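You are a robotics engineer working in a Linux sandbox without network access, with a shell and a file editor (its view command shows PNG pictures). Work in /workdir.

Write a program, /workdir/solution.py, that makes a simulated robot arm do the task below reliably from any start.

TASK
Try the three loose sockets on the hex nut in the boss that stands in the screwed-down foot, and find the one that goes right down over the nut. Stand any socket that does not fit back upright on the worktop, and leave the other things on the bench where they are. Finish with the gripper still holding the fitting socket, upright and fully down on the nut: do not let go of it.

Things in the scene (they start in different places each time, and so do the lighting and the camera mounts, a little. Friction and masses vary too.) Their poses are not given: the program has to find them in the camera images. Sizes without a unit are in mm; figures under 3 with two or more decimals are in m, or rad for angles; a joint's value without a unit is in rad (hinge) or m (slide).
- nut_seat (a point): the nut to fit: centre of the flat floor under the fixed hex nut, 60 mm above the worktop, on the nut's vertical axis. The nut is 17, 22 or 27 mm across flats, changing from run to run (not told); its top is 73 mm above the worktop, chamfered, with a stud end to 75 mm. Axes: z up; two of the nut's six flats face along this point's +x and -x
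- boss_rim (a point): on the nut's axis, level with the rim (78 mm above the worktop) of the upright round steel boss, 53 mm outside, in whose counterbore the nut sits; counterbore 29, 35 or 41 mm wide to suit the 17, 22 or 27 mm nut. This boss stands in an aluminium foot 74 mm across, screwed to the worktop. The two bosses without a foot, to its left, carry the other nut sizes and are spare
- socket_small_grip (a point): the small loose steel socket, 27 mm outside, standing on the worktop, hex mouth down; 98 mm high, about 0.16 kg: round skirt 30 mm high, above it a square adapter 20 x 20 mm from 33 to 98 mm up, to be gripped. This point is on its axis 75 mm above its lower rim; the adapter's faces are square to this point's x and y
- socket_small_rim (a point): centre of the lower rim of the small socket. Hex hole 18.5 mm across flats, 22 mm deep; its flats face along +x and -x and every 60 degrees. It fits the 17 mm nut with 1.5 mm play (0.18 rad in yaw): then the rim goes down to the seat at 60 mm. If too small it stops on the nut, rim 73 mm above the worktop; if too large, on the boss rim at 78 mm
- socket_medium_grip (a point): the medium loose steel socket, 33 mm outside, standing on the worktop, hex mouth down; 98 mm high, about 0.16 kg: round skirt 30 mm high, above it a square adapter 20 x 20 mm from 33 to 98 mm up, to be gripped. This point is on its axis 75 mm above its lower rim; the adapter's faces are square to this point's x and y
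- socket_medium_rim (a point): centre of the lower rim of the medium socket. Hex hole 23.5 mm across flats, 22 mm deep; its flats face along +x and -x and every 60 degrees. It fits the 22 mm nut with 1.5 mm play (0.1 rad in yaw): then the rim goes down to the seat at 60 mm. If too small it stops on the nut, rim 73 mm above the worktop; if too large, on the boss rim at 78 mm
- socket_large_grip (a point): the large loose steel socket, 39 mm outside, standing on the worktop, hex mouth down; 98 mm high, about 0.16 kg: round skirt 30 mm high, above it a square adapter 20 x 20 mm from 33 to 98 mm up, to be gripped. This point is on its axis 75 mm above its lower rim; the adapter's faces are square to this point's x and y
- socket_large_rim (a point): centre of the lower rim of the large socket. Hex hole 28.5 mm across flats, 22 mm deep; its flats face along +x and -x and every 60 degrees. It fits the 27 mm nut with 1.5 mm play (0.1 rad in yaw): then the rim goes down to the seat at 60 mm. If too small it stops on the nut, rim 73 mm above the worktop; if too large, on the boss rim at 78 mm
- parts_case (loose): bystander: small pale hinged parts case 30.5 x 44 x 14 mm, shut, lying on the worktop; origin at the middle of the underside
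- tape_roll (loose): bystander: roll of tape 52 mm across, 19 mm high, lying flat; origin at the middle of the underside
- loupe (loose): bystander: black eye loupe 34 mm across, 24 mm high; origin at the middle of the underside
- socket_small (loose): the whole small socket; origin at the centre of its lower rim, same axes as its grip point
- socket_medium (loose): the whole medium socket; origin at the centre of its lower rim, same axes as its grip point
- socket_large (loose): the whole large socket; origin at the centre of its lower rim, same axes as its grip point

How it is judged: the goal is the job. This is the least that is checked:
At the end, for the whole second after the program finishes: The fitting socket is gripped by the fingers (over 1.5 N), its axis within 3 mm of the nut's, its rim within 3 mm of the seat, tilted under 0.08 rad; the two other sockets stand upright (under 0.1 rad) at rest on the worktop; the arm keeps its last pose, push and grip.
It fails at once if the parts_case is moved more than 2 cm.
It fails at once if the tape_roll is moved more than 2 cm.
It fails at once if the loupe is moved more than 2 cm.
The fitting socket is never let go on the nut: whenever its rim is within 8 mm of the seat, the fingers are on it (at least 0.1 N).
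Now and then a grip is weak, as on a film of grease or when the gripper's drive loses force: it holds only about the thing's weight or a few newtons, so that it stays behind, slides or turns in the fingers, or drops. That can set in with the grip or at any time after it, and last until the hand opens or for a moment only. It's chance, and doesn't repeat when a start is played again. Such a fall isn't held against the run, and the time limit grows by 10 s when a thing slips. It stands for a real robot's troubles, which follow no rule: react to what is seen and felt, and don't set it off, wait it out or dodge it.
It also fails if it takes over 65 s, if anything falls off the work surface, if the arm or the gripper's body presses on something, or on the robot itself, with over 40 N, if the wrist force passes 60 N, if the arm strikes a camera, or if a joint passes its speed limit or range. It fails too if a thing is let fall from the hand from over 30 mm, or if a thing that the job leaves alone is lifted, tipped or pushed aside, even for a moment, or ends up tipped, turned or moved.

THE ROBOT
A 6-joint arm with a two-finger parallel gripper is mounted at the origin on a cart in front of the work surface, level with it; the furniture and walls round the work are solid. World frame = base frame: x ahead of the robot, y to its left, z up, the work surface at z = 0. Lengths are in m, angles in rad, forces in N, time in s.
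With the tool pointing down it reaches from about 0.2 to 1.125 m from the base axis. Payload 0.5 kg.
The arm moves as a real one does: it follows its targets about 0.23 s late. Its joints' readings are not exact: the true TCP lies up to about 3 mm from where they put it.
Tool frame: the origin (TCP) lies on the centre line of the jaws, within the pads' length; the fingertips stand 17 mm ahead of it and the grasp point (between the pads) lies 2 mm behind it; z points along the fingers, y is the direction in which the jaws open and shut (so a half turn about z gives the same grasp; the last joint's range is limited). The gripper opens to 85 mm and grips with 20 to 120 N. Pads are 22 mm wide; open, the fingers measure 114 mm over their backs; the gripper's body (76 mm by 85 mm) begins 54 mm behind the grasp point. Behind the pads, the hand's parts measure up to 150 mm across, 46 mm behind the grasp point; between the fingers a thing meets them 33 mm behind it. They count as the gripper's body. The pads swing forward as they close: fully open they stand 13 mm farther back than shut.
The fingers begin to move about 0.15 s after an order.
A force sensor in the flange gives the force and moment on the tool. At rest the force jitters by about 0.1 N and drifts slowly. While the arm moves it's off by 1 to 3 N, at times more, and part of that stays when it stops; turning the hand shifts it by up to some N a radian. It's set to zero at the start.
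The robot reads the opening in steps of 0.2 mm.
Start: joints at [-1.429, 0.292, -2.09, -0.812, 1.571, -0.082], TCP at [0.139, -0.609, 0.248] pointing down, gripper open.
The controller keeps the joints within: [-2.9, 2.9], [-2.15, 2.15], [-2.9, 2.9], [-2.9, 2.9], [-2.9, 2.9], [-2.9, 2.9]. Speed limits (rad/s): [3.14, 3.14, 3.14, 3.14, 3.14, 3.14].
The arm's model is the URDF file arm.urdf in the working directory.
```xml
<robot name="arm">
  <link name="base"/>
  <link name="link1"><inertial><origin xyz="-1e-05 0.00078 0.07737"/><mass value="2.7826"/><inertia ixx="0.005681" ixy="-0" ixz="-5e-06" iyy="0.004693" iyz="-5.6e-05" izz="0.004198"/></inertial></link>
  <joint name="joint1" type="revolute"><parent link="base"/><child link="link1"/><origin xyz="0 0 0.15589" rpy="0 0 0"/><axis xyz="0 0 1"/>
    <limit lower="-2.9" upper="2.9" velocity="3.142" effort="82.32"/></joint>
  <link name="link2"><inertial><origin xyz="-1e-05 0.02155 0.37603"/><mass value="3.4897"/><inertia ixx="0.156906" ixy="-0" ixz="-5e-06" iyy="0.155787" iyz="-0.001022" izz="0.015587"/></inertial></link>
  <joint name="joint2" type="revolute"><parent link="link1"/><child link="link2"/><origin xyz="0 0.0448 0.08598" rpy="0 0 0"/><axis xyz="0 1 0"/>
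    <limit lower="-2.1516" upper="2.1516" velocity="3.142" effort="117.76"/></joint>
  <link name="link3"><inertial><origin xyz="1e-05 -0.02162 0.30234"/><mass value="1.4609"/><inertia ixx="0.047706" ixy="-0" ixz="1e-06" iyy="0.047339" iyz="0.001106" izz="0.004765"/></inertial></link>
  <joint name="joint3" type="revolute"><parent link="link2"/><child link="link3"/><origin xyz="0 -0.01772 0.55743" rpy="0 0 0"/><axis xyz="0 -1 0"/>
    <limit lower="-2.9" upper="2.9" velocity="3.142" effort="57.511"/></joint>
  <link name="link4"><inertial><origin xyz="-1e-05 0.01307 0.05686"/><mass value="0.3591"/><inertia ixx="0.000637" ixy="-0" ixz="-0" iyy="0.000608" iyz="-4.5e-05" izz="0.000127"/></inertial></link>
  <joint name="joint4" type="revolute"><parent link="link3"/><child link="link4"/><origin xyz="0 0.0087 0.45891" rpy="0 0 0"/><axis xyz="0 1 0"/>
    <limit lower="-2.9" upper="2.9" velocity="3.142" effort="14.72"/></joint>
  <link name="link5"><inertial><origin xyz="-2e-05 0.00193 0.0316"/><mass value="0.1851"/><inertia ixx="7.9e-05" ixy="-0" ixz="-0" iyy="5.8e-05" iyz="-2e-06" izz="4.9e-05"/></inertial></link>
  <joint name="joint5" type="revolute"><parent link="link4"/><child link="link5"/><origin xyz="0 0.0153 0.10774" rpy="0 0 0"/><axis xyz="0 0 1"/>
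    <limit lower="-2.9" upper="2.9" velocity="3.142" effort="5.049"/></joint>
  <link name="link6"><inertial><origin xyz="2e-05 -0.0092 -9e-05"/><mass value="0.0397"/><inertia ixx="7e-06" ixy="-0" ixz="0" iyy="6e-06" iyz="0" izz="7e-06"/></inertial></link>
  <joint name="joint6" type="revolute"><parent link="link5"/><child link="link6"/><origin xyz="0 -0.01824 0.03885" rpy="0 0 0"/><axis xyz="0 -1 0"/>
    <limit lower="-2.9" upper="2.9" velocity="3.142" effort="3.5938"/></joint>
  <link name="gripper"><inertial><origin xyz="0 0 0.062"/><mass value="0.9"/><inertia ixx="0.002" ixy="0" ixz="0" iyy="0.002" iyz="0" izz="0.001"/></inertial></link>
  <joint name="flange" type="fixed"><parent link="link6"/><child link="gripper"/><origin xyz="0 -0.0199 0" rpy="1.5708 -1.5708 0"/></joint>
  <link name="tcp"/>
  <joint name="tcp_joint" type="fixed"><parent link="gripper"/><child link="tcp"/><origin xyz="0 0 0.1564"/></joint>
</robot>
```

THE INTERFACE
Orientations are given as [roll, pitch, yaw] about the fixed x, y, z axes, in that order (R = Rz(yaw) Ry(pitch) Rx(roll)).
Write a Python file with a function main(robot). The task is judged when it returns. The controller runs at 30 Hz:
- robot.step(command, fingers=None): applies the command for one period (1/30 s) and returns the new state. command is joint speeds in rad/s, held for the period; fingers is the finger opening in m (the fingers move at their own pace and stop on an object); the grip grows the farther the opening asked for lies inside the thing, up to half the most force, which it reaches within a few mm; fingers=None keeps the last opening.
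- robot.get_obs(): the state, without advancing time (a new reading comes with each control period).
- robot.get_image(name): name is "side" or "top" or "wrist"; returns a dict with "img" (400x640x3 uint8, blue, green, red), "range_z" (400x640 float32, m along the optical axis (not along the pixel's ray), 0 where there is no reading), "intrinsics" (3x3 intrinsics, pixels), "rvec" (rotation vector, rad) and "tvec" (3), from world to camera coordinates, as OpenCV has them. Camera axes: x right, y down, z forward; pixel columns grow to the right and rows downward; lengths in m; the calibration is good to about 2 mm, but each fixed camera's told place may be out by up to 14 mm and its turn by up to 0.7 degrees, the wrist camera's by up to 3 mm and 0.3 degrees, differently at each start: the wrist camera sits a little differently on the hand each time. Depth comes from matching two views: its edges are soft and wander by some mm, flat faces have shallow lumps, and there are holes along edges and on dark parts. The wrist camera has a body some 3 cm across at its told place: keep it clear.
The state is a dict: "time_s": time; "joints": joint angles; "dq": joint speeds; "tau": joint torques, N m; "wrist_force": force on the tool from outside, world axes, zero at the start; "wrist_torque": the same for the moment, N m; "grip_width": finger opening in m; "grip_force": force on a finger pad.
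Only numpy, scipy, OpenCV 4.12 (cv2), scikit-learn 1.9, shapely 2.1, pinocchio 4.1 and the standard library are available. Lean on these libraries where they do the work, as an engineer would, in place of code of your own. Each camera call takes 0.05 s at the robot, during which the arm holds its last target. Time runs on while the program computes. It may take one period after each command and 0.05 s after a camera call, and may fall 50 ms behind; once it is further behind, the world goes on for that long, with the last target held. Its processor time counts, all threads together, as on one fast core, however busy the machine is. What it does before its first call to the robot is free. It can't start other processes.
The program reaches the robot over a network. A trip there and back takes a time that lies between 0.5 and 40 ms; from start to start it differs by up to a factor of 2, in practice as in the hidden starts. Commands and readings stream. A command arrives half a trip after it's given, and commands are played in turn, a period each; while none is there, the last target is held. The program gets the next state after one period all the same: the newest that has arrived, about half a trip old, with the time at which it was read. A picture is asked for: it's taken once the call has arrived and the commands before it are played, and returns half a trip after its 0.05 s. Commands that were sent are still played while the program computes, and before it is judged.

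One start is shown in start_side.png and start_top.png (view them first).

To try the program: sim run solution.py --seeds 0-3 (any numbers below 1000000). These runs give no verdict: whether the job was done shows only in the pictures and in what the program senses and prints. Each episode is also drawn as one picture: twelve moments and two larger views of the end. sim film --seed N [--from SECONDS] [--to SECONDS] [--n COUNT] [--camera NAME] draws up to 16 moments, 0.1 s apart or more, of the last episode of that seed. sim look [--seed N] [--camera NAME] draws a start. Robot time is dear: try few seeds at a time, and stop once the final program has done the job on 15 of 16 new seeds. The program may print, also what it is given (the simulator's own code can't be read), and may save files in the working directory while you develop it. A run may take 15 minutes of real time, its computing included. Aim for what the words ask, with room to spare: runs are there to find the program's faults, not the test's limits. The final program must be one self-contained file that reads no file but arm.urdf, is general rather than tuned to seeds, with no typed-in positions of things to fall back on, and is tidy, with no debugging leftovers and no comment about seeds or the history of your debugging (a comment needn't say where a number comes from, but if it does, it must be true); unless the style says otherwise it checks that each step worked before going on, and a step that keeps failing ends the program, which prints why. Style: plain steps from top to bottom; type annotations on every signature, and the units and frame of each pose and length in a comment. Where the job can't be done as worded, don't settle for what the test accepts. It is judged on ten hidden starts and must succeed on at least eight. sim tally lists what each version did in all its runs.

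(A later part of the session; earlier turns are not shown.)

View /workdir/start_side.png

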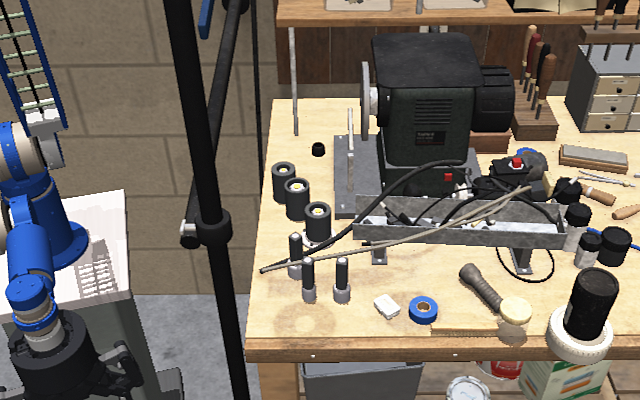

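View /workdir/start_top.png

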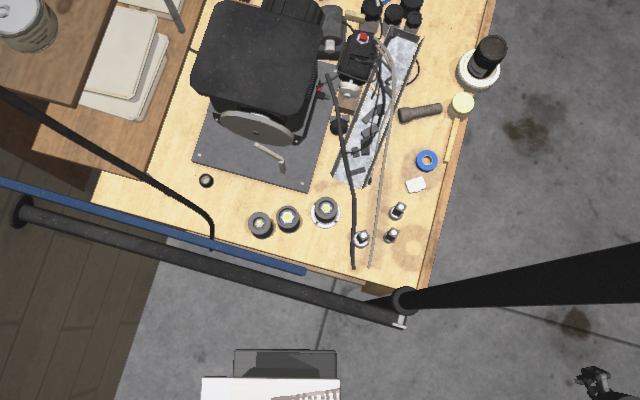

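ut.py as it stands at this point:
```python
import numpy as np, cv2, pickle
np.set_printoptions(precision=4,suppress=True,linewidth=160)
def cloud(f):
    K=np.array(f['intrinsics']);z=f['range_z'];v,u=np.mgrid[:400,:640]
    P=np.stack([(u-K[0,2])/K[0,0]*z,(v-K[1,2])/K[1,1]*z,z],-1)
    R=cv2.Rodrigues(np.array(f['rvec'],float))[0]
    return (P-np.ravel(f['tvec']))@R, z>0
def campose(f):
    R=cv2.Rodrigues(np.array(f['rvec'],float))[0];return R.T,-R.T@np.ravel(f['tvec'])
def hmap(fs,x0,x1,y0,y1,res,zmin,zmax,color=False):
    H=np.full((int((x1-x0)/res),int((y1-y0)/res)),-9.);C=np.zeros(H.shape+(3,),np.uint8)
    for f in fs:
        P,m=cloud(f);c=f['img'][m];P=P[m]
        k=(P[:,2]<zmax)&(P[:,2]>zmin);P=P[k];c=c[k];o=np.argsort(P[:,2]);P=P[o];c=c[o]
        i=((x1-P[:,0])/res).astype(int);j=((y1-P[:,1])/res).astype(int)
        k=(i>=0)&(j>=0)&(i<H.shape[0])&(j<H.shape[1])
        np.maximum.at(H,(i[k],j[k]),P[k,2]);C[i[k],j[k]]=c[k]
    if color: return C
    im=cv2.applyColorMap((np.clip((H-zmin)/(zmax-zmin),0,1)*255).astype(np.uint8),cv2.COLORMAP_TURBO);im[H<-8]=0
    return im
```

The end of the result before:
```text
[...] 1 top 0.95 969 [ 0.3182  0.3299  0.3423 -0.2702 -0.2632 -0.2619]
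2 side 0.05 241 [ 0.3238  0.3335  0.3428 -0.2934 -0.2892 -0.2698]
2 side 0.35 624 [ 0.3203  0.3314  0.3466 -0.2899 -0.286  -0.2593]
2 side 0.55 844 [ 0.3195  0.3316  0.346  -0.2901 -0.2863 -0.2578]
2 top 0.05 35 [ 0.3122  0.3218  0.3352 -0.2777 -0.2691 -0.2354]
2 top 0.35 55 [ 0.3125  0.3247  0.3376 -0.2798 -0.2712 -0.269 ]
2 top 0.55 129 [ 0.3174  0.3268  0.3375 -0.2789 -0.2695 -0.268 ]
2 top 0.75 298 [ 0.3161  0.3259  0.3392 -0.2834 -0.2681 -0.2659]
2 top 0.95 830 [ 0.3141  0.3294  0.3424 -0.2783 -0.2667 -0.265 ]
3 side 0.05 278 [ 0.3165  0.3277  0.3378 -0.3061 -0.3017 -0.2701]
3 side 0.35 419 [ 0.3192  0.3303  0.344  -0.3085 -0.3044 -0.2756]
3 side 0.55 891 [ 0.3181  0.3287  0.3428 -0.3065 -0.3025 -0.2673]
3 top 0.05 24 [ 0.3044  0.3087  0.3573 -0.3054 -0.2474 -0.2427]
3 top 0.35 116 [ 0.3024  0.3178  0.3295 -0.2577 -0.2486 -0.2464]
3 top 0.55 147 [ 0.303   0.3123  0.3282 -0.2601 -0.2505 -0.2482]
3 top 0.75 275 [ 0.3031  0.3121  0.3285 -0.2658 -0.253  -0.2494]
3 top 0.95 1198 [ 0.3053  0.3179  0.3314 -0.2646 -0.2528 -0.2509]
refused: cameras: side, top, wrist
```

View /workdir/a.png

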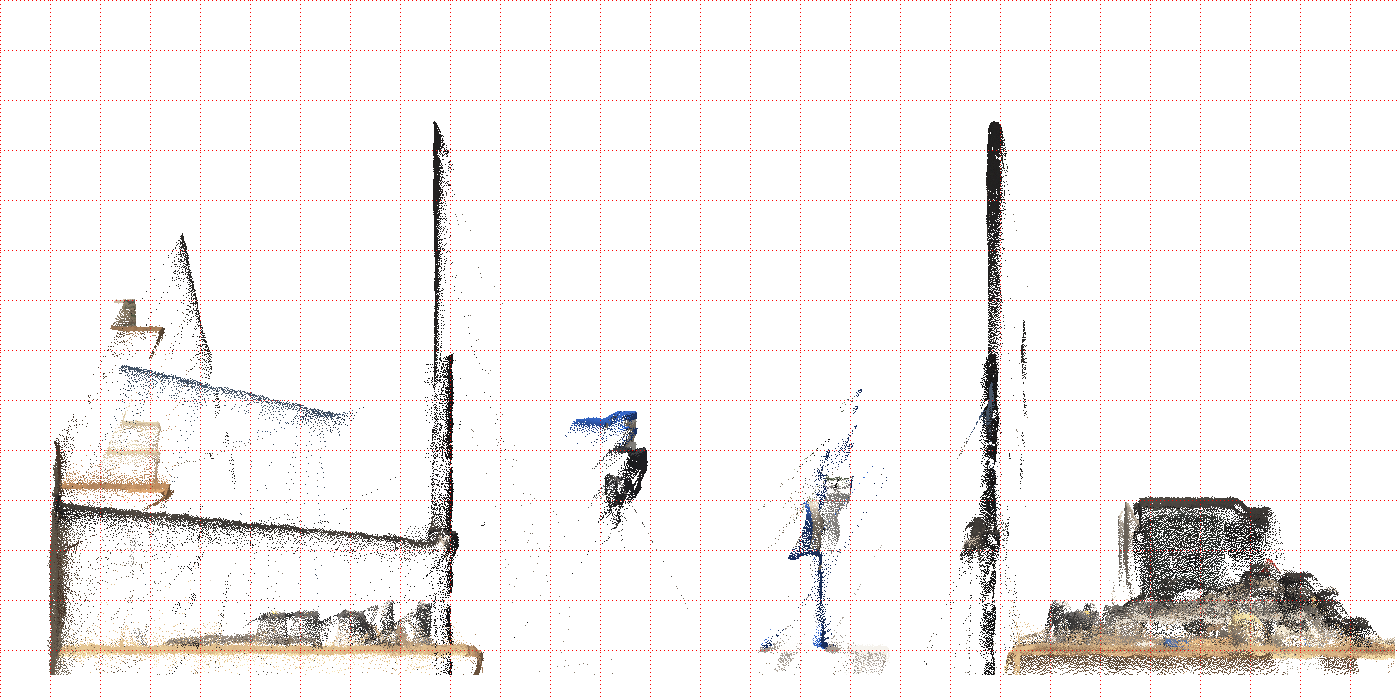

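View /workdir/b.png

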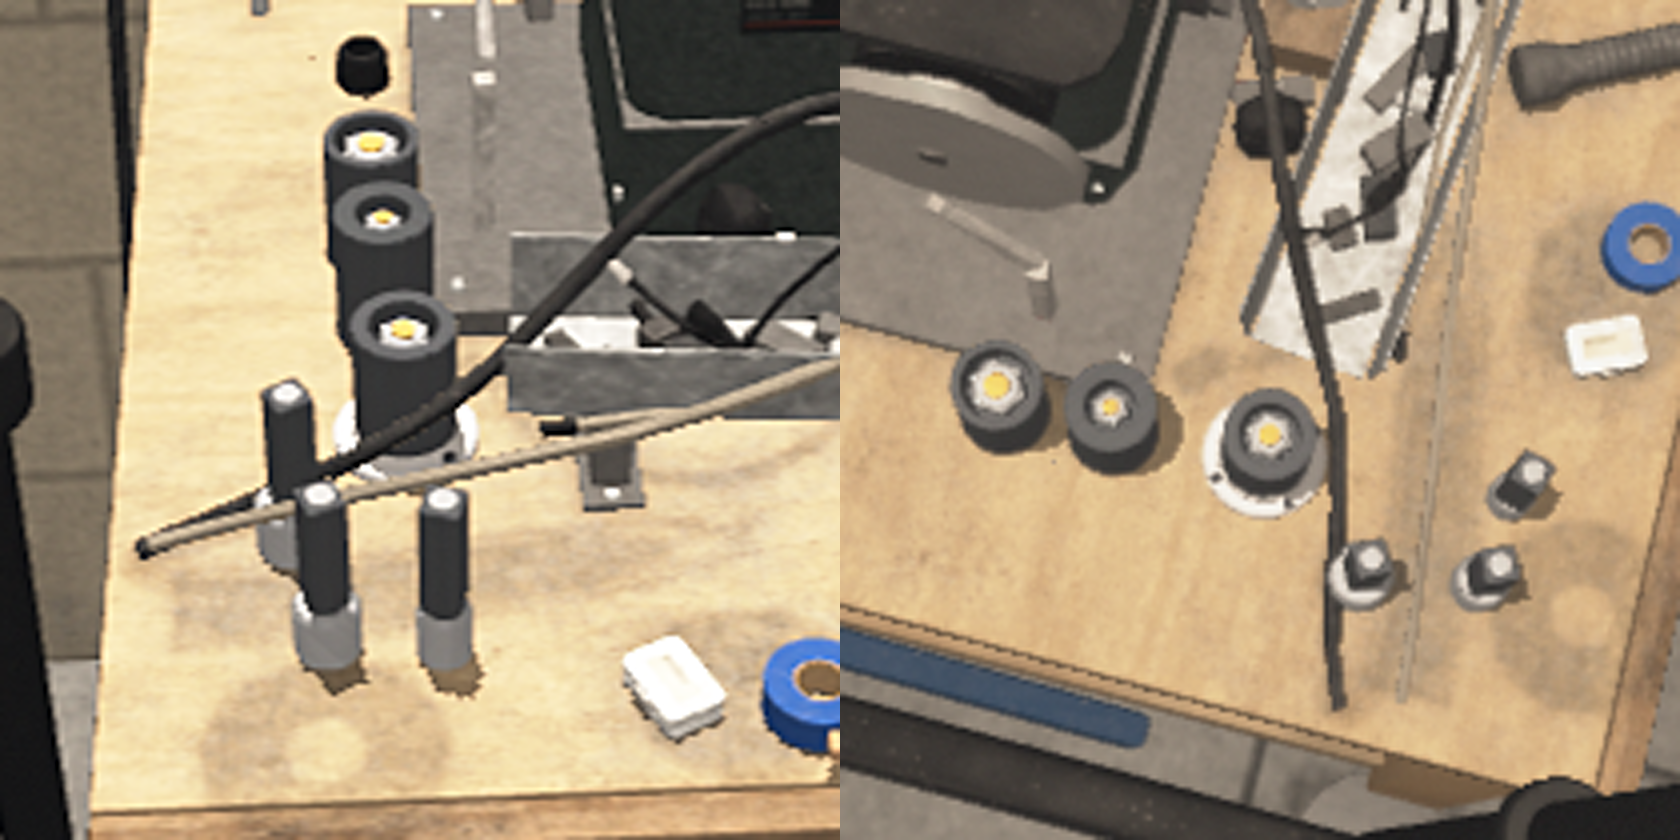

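```bash
cd /workdir; cat > lib.py <<'E'
import numpy as np, pinocchio as pin, pickle
from scipy.spatial.transform import Rotation as Rot
M=pin.buildModelFromUrdf('arm.urdf');DD=M.createData();TCP=M.getFrameId('tcp')
def fk(q):
    pin.framesForwardKinematics(M,DD,np.asarray(q,float));return DD.oMf[TCP].homogeneous.copy()
def down(p,yaw,tilt=0):
    T=np.eye(4);T[:3,:3]=Rot.from_euler('xyz',[np.pi,tilt,yaw]).as_matrix();T[:3,3]=p;return T
def ik(T,q):
    q=np.array(q,float)
    for _ in range(60):
        C=fk(q);e=np.r_[T[:3,3]-C[:3,3],pin.log3(T[:3,:3]@C[:3,:3].T)]
        if np.abs(e).max()<1e-7:break
        J=pin.computeFrameJacobian(M,DD,q,TCP,pin.LOCAL_WORLD_ALIGNED)
        d=np.linalg.solve(J,e);q+=d*min(1,.3/np.abs(d).max())
    return q
Q0=np.array([-1.429,0.292,-2.09,-0.812,1.571,-0.082])
class A:
    def __init__(s,r): s.r=r;s.q=r.get_obs()['joints'].copy();s.log=[];s.shots=[]
    def step(s,q,f=None):
        o=s.r.step((q-s.q)*30,f);s.q=q.copy();s.log.append((q.copy(),o));return o
    def movej(s,q,T,f=None):
        q0=s.q.copy();n=int(T*30)
        for i in range(1,n+1):
            t=i/n;s.step(q0+(q-q0)*(10*t**3-15*t**4+6*t**5),f)
    def movel(s,T1,T,f=None):
        T0=fk(s.q);n=int(T*30);w=pin.log3(T1[:3,:3]@T0[:3,:3].T);F0=s.r.get_obs()['wrist_force']
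        for i in range(1,n+1):
            t=i/n;t=10*t**3-15*t**4+6*t**5
            X=np.eye(4);X[:3,:3]=pin.exp3(w*t)@T0[:3,:3];X[:3,3]=T0[:3,3]+t*(T1[:3,3]-T0[:3,3]);o=s.step(ik(X,s.q),f)
    def wait(s,T,f=None):
        for i in range(int(T*30)): s.step(s.q,f)
    def shot(s,names=('side','top','wrist')):
        D={n:s.r.get_image(n) for n in names};D['obs']=s.r.get_obs();D['cmd']=s.q.copy();s.shots.append(D);return D
E
python3 -c "
from lib import *
np.set_printoptions(precision=4,suppress=True)
T=fk(Q0);print(T,Rot.from_matrix(T[:3,:3]).as_euler('xyz'))
from ut import *
D=pickle.load(open('d/g0.pkl','rb'));R,c=campose(D['wrist']);T=fk(D['obs']['joints']);print(T[:3,:3].T@R,T[:3,:3].T@(c-T[:3,3]))
for p in ([.472,-.264,.08],[.52,-.29,.08],[.47,-.2,.08],[.548,-.145,.135],[.25,-.1,.35]):
  q=ik(down(p,0),Q0);print(q);fk(q);print([DD.oMi[i].translation.copy() for i in range(3,7)])
"
cat > scan.py <<'E'
import sys; 
exec(open('lib.py').read())
def main(robot):
    a=A(robot);a.shot()
    T0=fk(a.q)
    q=a.q.copy();q[0]=-1.15;a.movej(q,1.2);a.wait(.6);a.shot()
    T=fk(a.q);T[2,3]=.1;T[:2,3]*=.85;a.movel(T,1.5);a.wait(.6);a.shot()
    T=fk(a.q);T[2,3]=.33;T[:2,3]*=.28/np.linalg.norm(T[:2,3]);a.movel(T,2);a.wait(.6);a.shot()
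    q=a.q.copy();q[0]=-.65;a.movej(q,1.5,0.0);a.wait(.6);a.shot()
    q=a.q.copy();q[0]=0;a.movej(q,1.5);a.wait(.6);a.shot()
    pickle.dump((a.shots,a.log),open('d/scan.pkl','wb'))
E
```

```text
[[ 0.2219 -0.9751  0.0003  0.1387]
 [-0.9751 -0.2219 -0.0008 -0.6097]
 [ 0.0008 -0.0001 -1.      0.2485]
 [ 0.      0.      0.      1.    ]] [-3.1415 -0.0008 -1.347 ]
[[-0.0006 -0.9664 -0.257 ]
 [ 1.     -0.0005 -0.0003]
 [ 0.0002 -0.257   0.9664]] [ 0.0643  0.0107 -0.1248]
[-0.6046  0.5369 -2.37   -1.3361  1.5708 -0.6046]
[array([ 0.25  , -0.1398,  0.7209]), array([ 0.3427, -0.1933,  0.2745]), array([ 0.44  , -0.2419,  0.2745]), array([ 0.472 , -0.264 ,  0.2563])]
[-0.5946  0.5733 -2.2485 -1.251   1.5708 -0.5946]
[array([ 0.2656, -0.1469,  0.7102]), array([ 0.39  , -0.2206,  0.2745]), array([ 0.4878, -0.2682,  0.2745]), array([ 0.52  , -0.29  ,  0.2563])]
[-0.5025  0.5201 -2.4361 -1.3854  1.5708 -0.5025]
[array([ 0.2558, -0.1097,  0.7256]), array([ 0.3342, -0.1428,  0.2745]), array([ 0.436 , -0.1813,  0.2745]), array([ 0.47  , -0.2   ,  0.2563])]
[-0.3489  0.4285 -2.2949 -1.1526  1.5708 -0.3489]
[array([ 0.2269, -0.0537,  0.7489]), array([ 0.405 , -0.1093,  0.3295]), array([ 0.5115, -0.1317,  0.3295]), array([ 0.548 , -0.145 ,  0.3113])]
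[-0.5714 -0.5958 -2.5197 -0.3532  1.5708 -0.5714]
[array([-0.2485,  0.1919,  0.7033]), array([ 0.1184, -0.0336,  0.5445]), array([ 0.2173, -0.079 ,  0.5445]), array([ 0.25  , -0.1   ,  0.5263])]
```

```bash
cd /workdir; sed -i "s/^exec.*//" scan.py; cat lib.py scan.py > t.py; sim run t.py --seeds 0; python3 -c "
from ut import *
S,L=pickle.load(open('d/scan.pkl','rb'))
cv2.imwrite('a.png',np.vstack([np.hstack([D[n]['img'] for n in ('side','top','wrist')]) for D in S[1:]]))
"
```

View /workdir/a.png

```text
seed 0: ran (13.0 s, 0.06 s of it while the program computed)
  peaks (forces smoothed over 0.04 s; joint_speed as a share of its limit): {'wrist_N': 0.62, 'joint_speed': 0.32}
seed 0 drawn, picture: /workdir/pics/film_5_0.png
1 run
```

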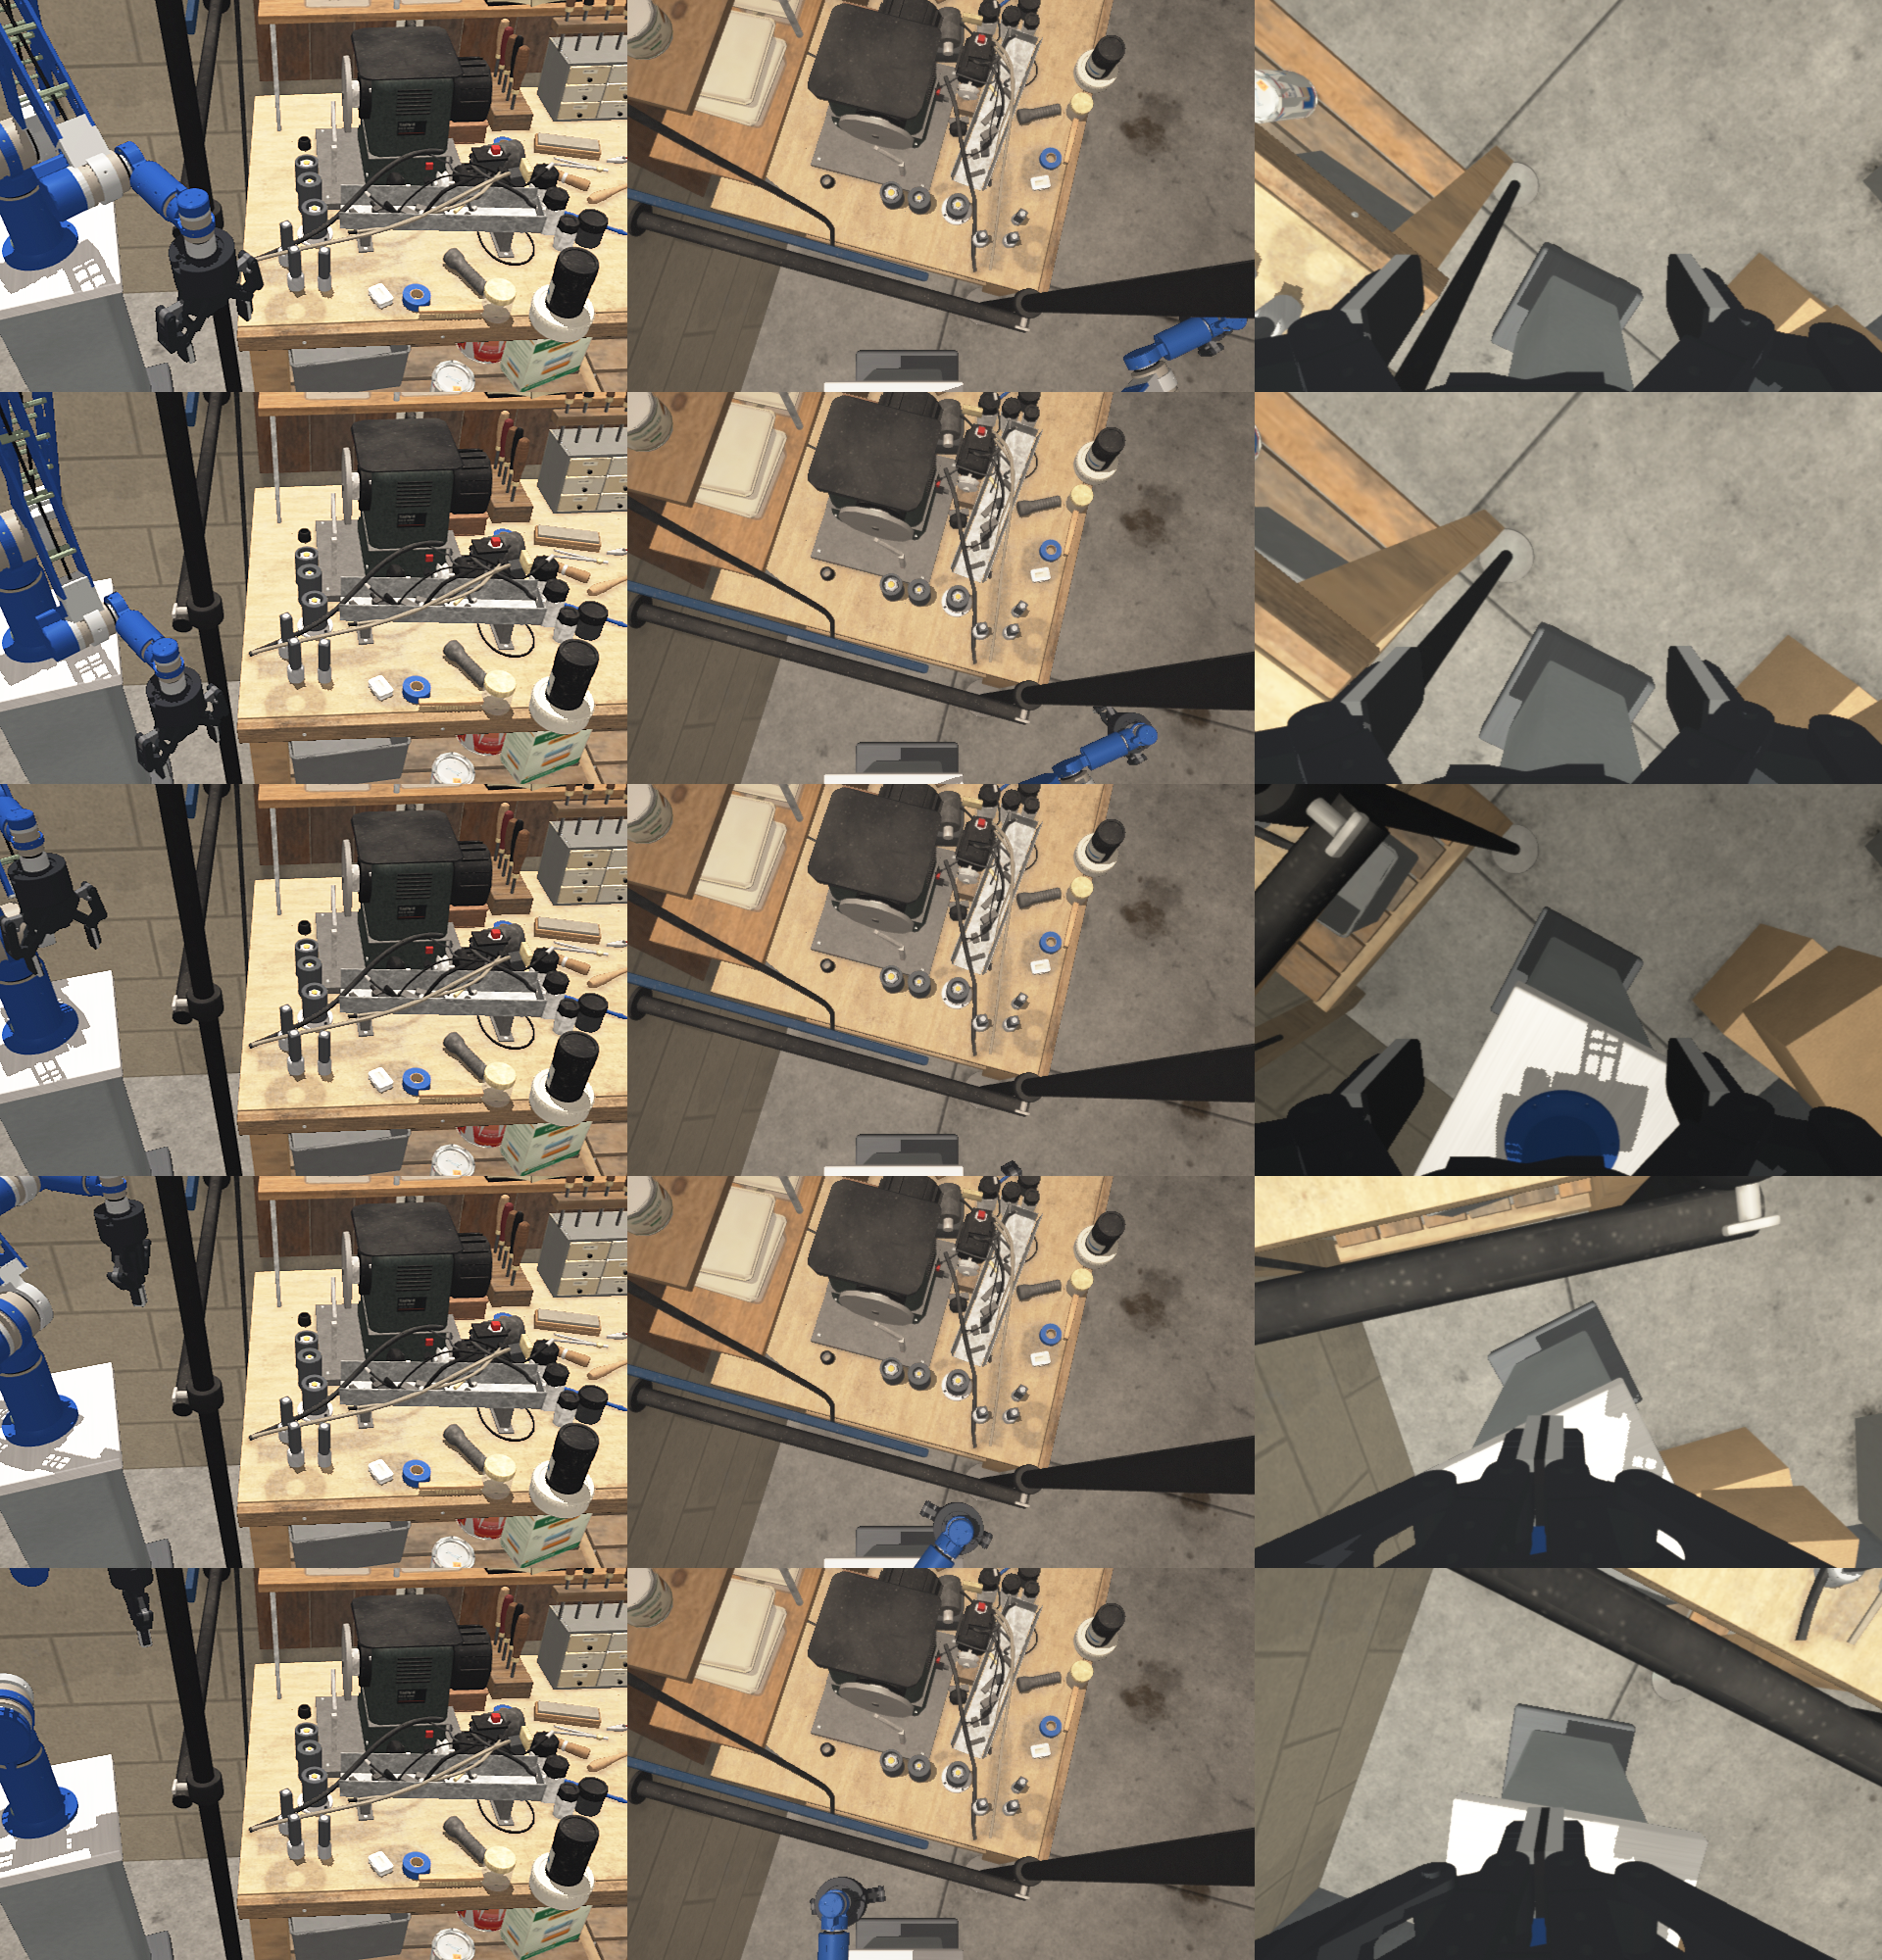

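```bash
cd /workdir; python3 -c "
from ut import *
from lib import *
S,L=pickle.load(open('d/scan.pkl','rb'))
out=[]
for D in S[1:3]:
  fk(D['obs']['joints']);q=D['obs']['joints'];o=DD.oMi[4].translation.copy();R=DD.oMi[1].rotation.copy();o=o@R;o[1]=0
  A=np.full((600,600,3),255,np.uint8);B=A.copy();C=A.copy()
  for n in ('side','top'):
    P,m=cloud(D[n]);c=D[n]['img'][m];P=P[m]@R-o
    k=(abs(P)<.298).all(1)&(P[:,2]>-.07)&(P[:,1]<.12);P=P[k];c=c[k]
    I=((.3-P)/.001).astype(int)
    for a,b in ((0,0),(0,1),(1,0),(1,1)):
      A[I[:,0]+a,I[:,1]+b]=c*.8;B[I[:,2]+a,I[:,1]+b]=c*.8;C[I[:,2]+a,I[:,0]+b]=c*.8
  for I in (A,B,C):
    for t in range(0,600,50): I[t,::4]=(0,0,255);I[::4,t]=(0,0,255)
  out.append(np.hstack([A,B,C]))
cv2.imwrite('a.png',np.vstack(out))
cv2.imwrite('b.png',np.hstack([cv2.resize(D['side']['img'][50:350,:280],None,fx=3,fy=3,interpolation=2) for D in S[1:3]]))
"
```

View /workdir/a.png

View /workdir/b.png

View /workdir/pics/film_5_0.png

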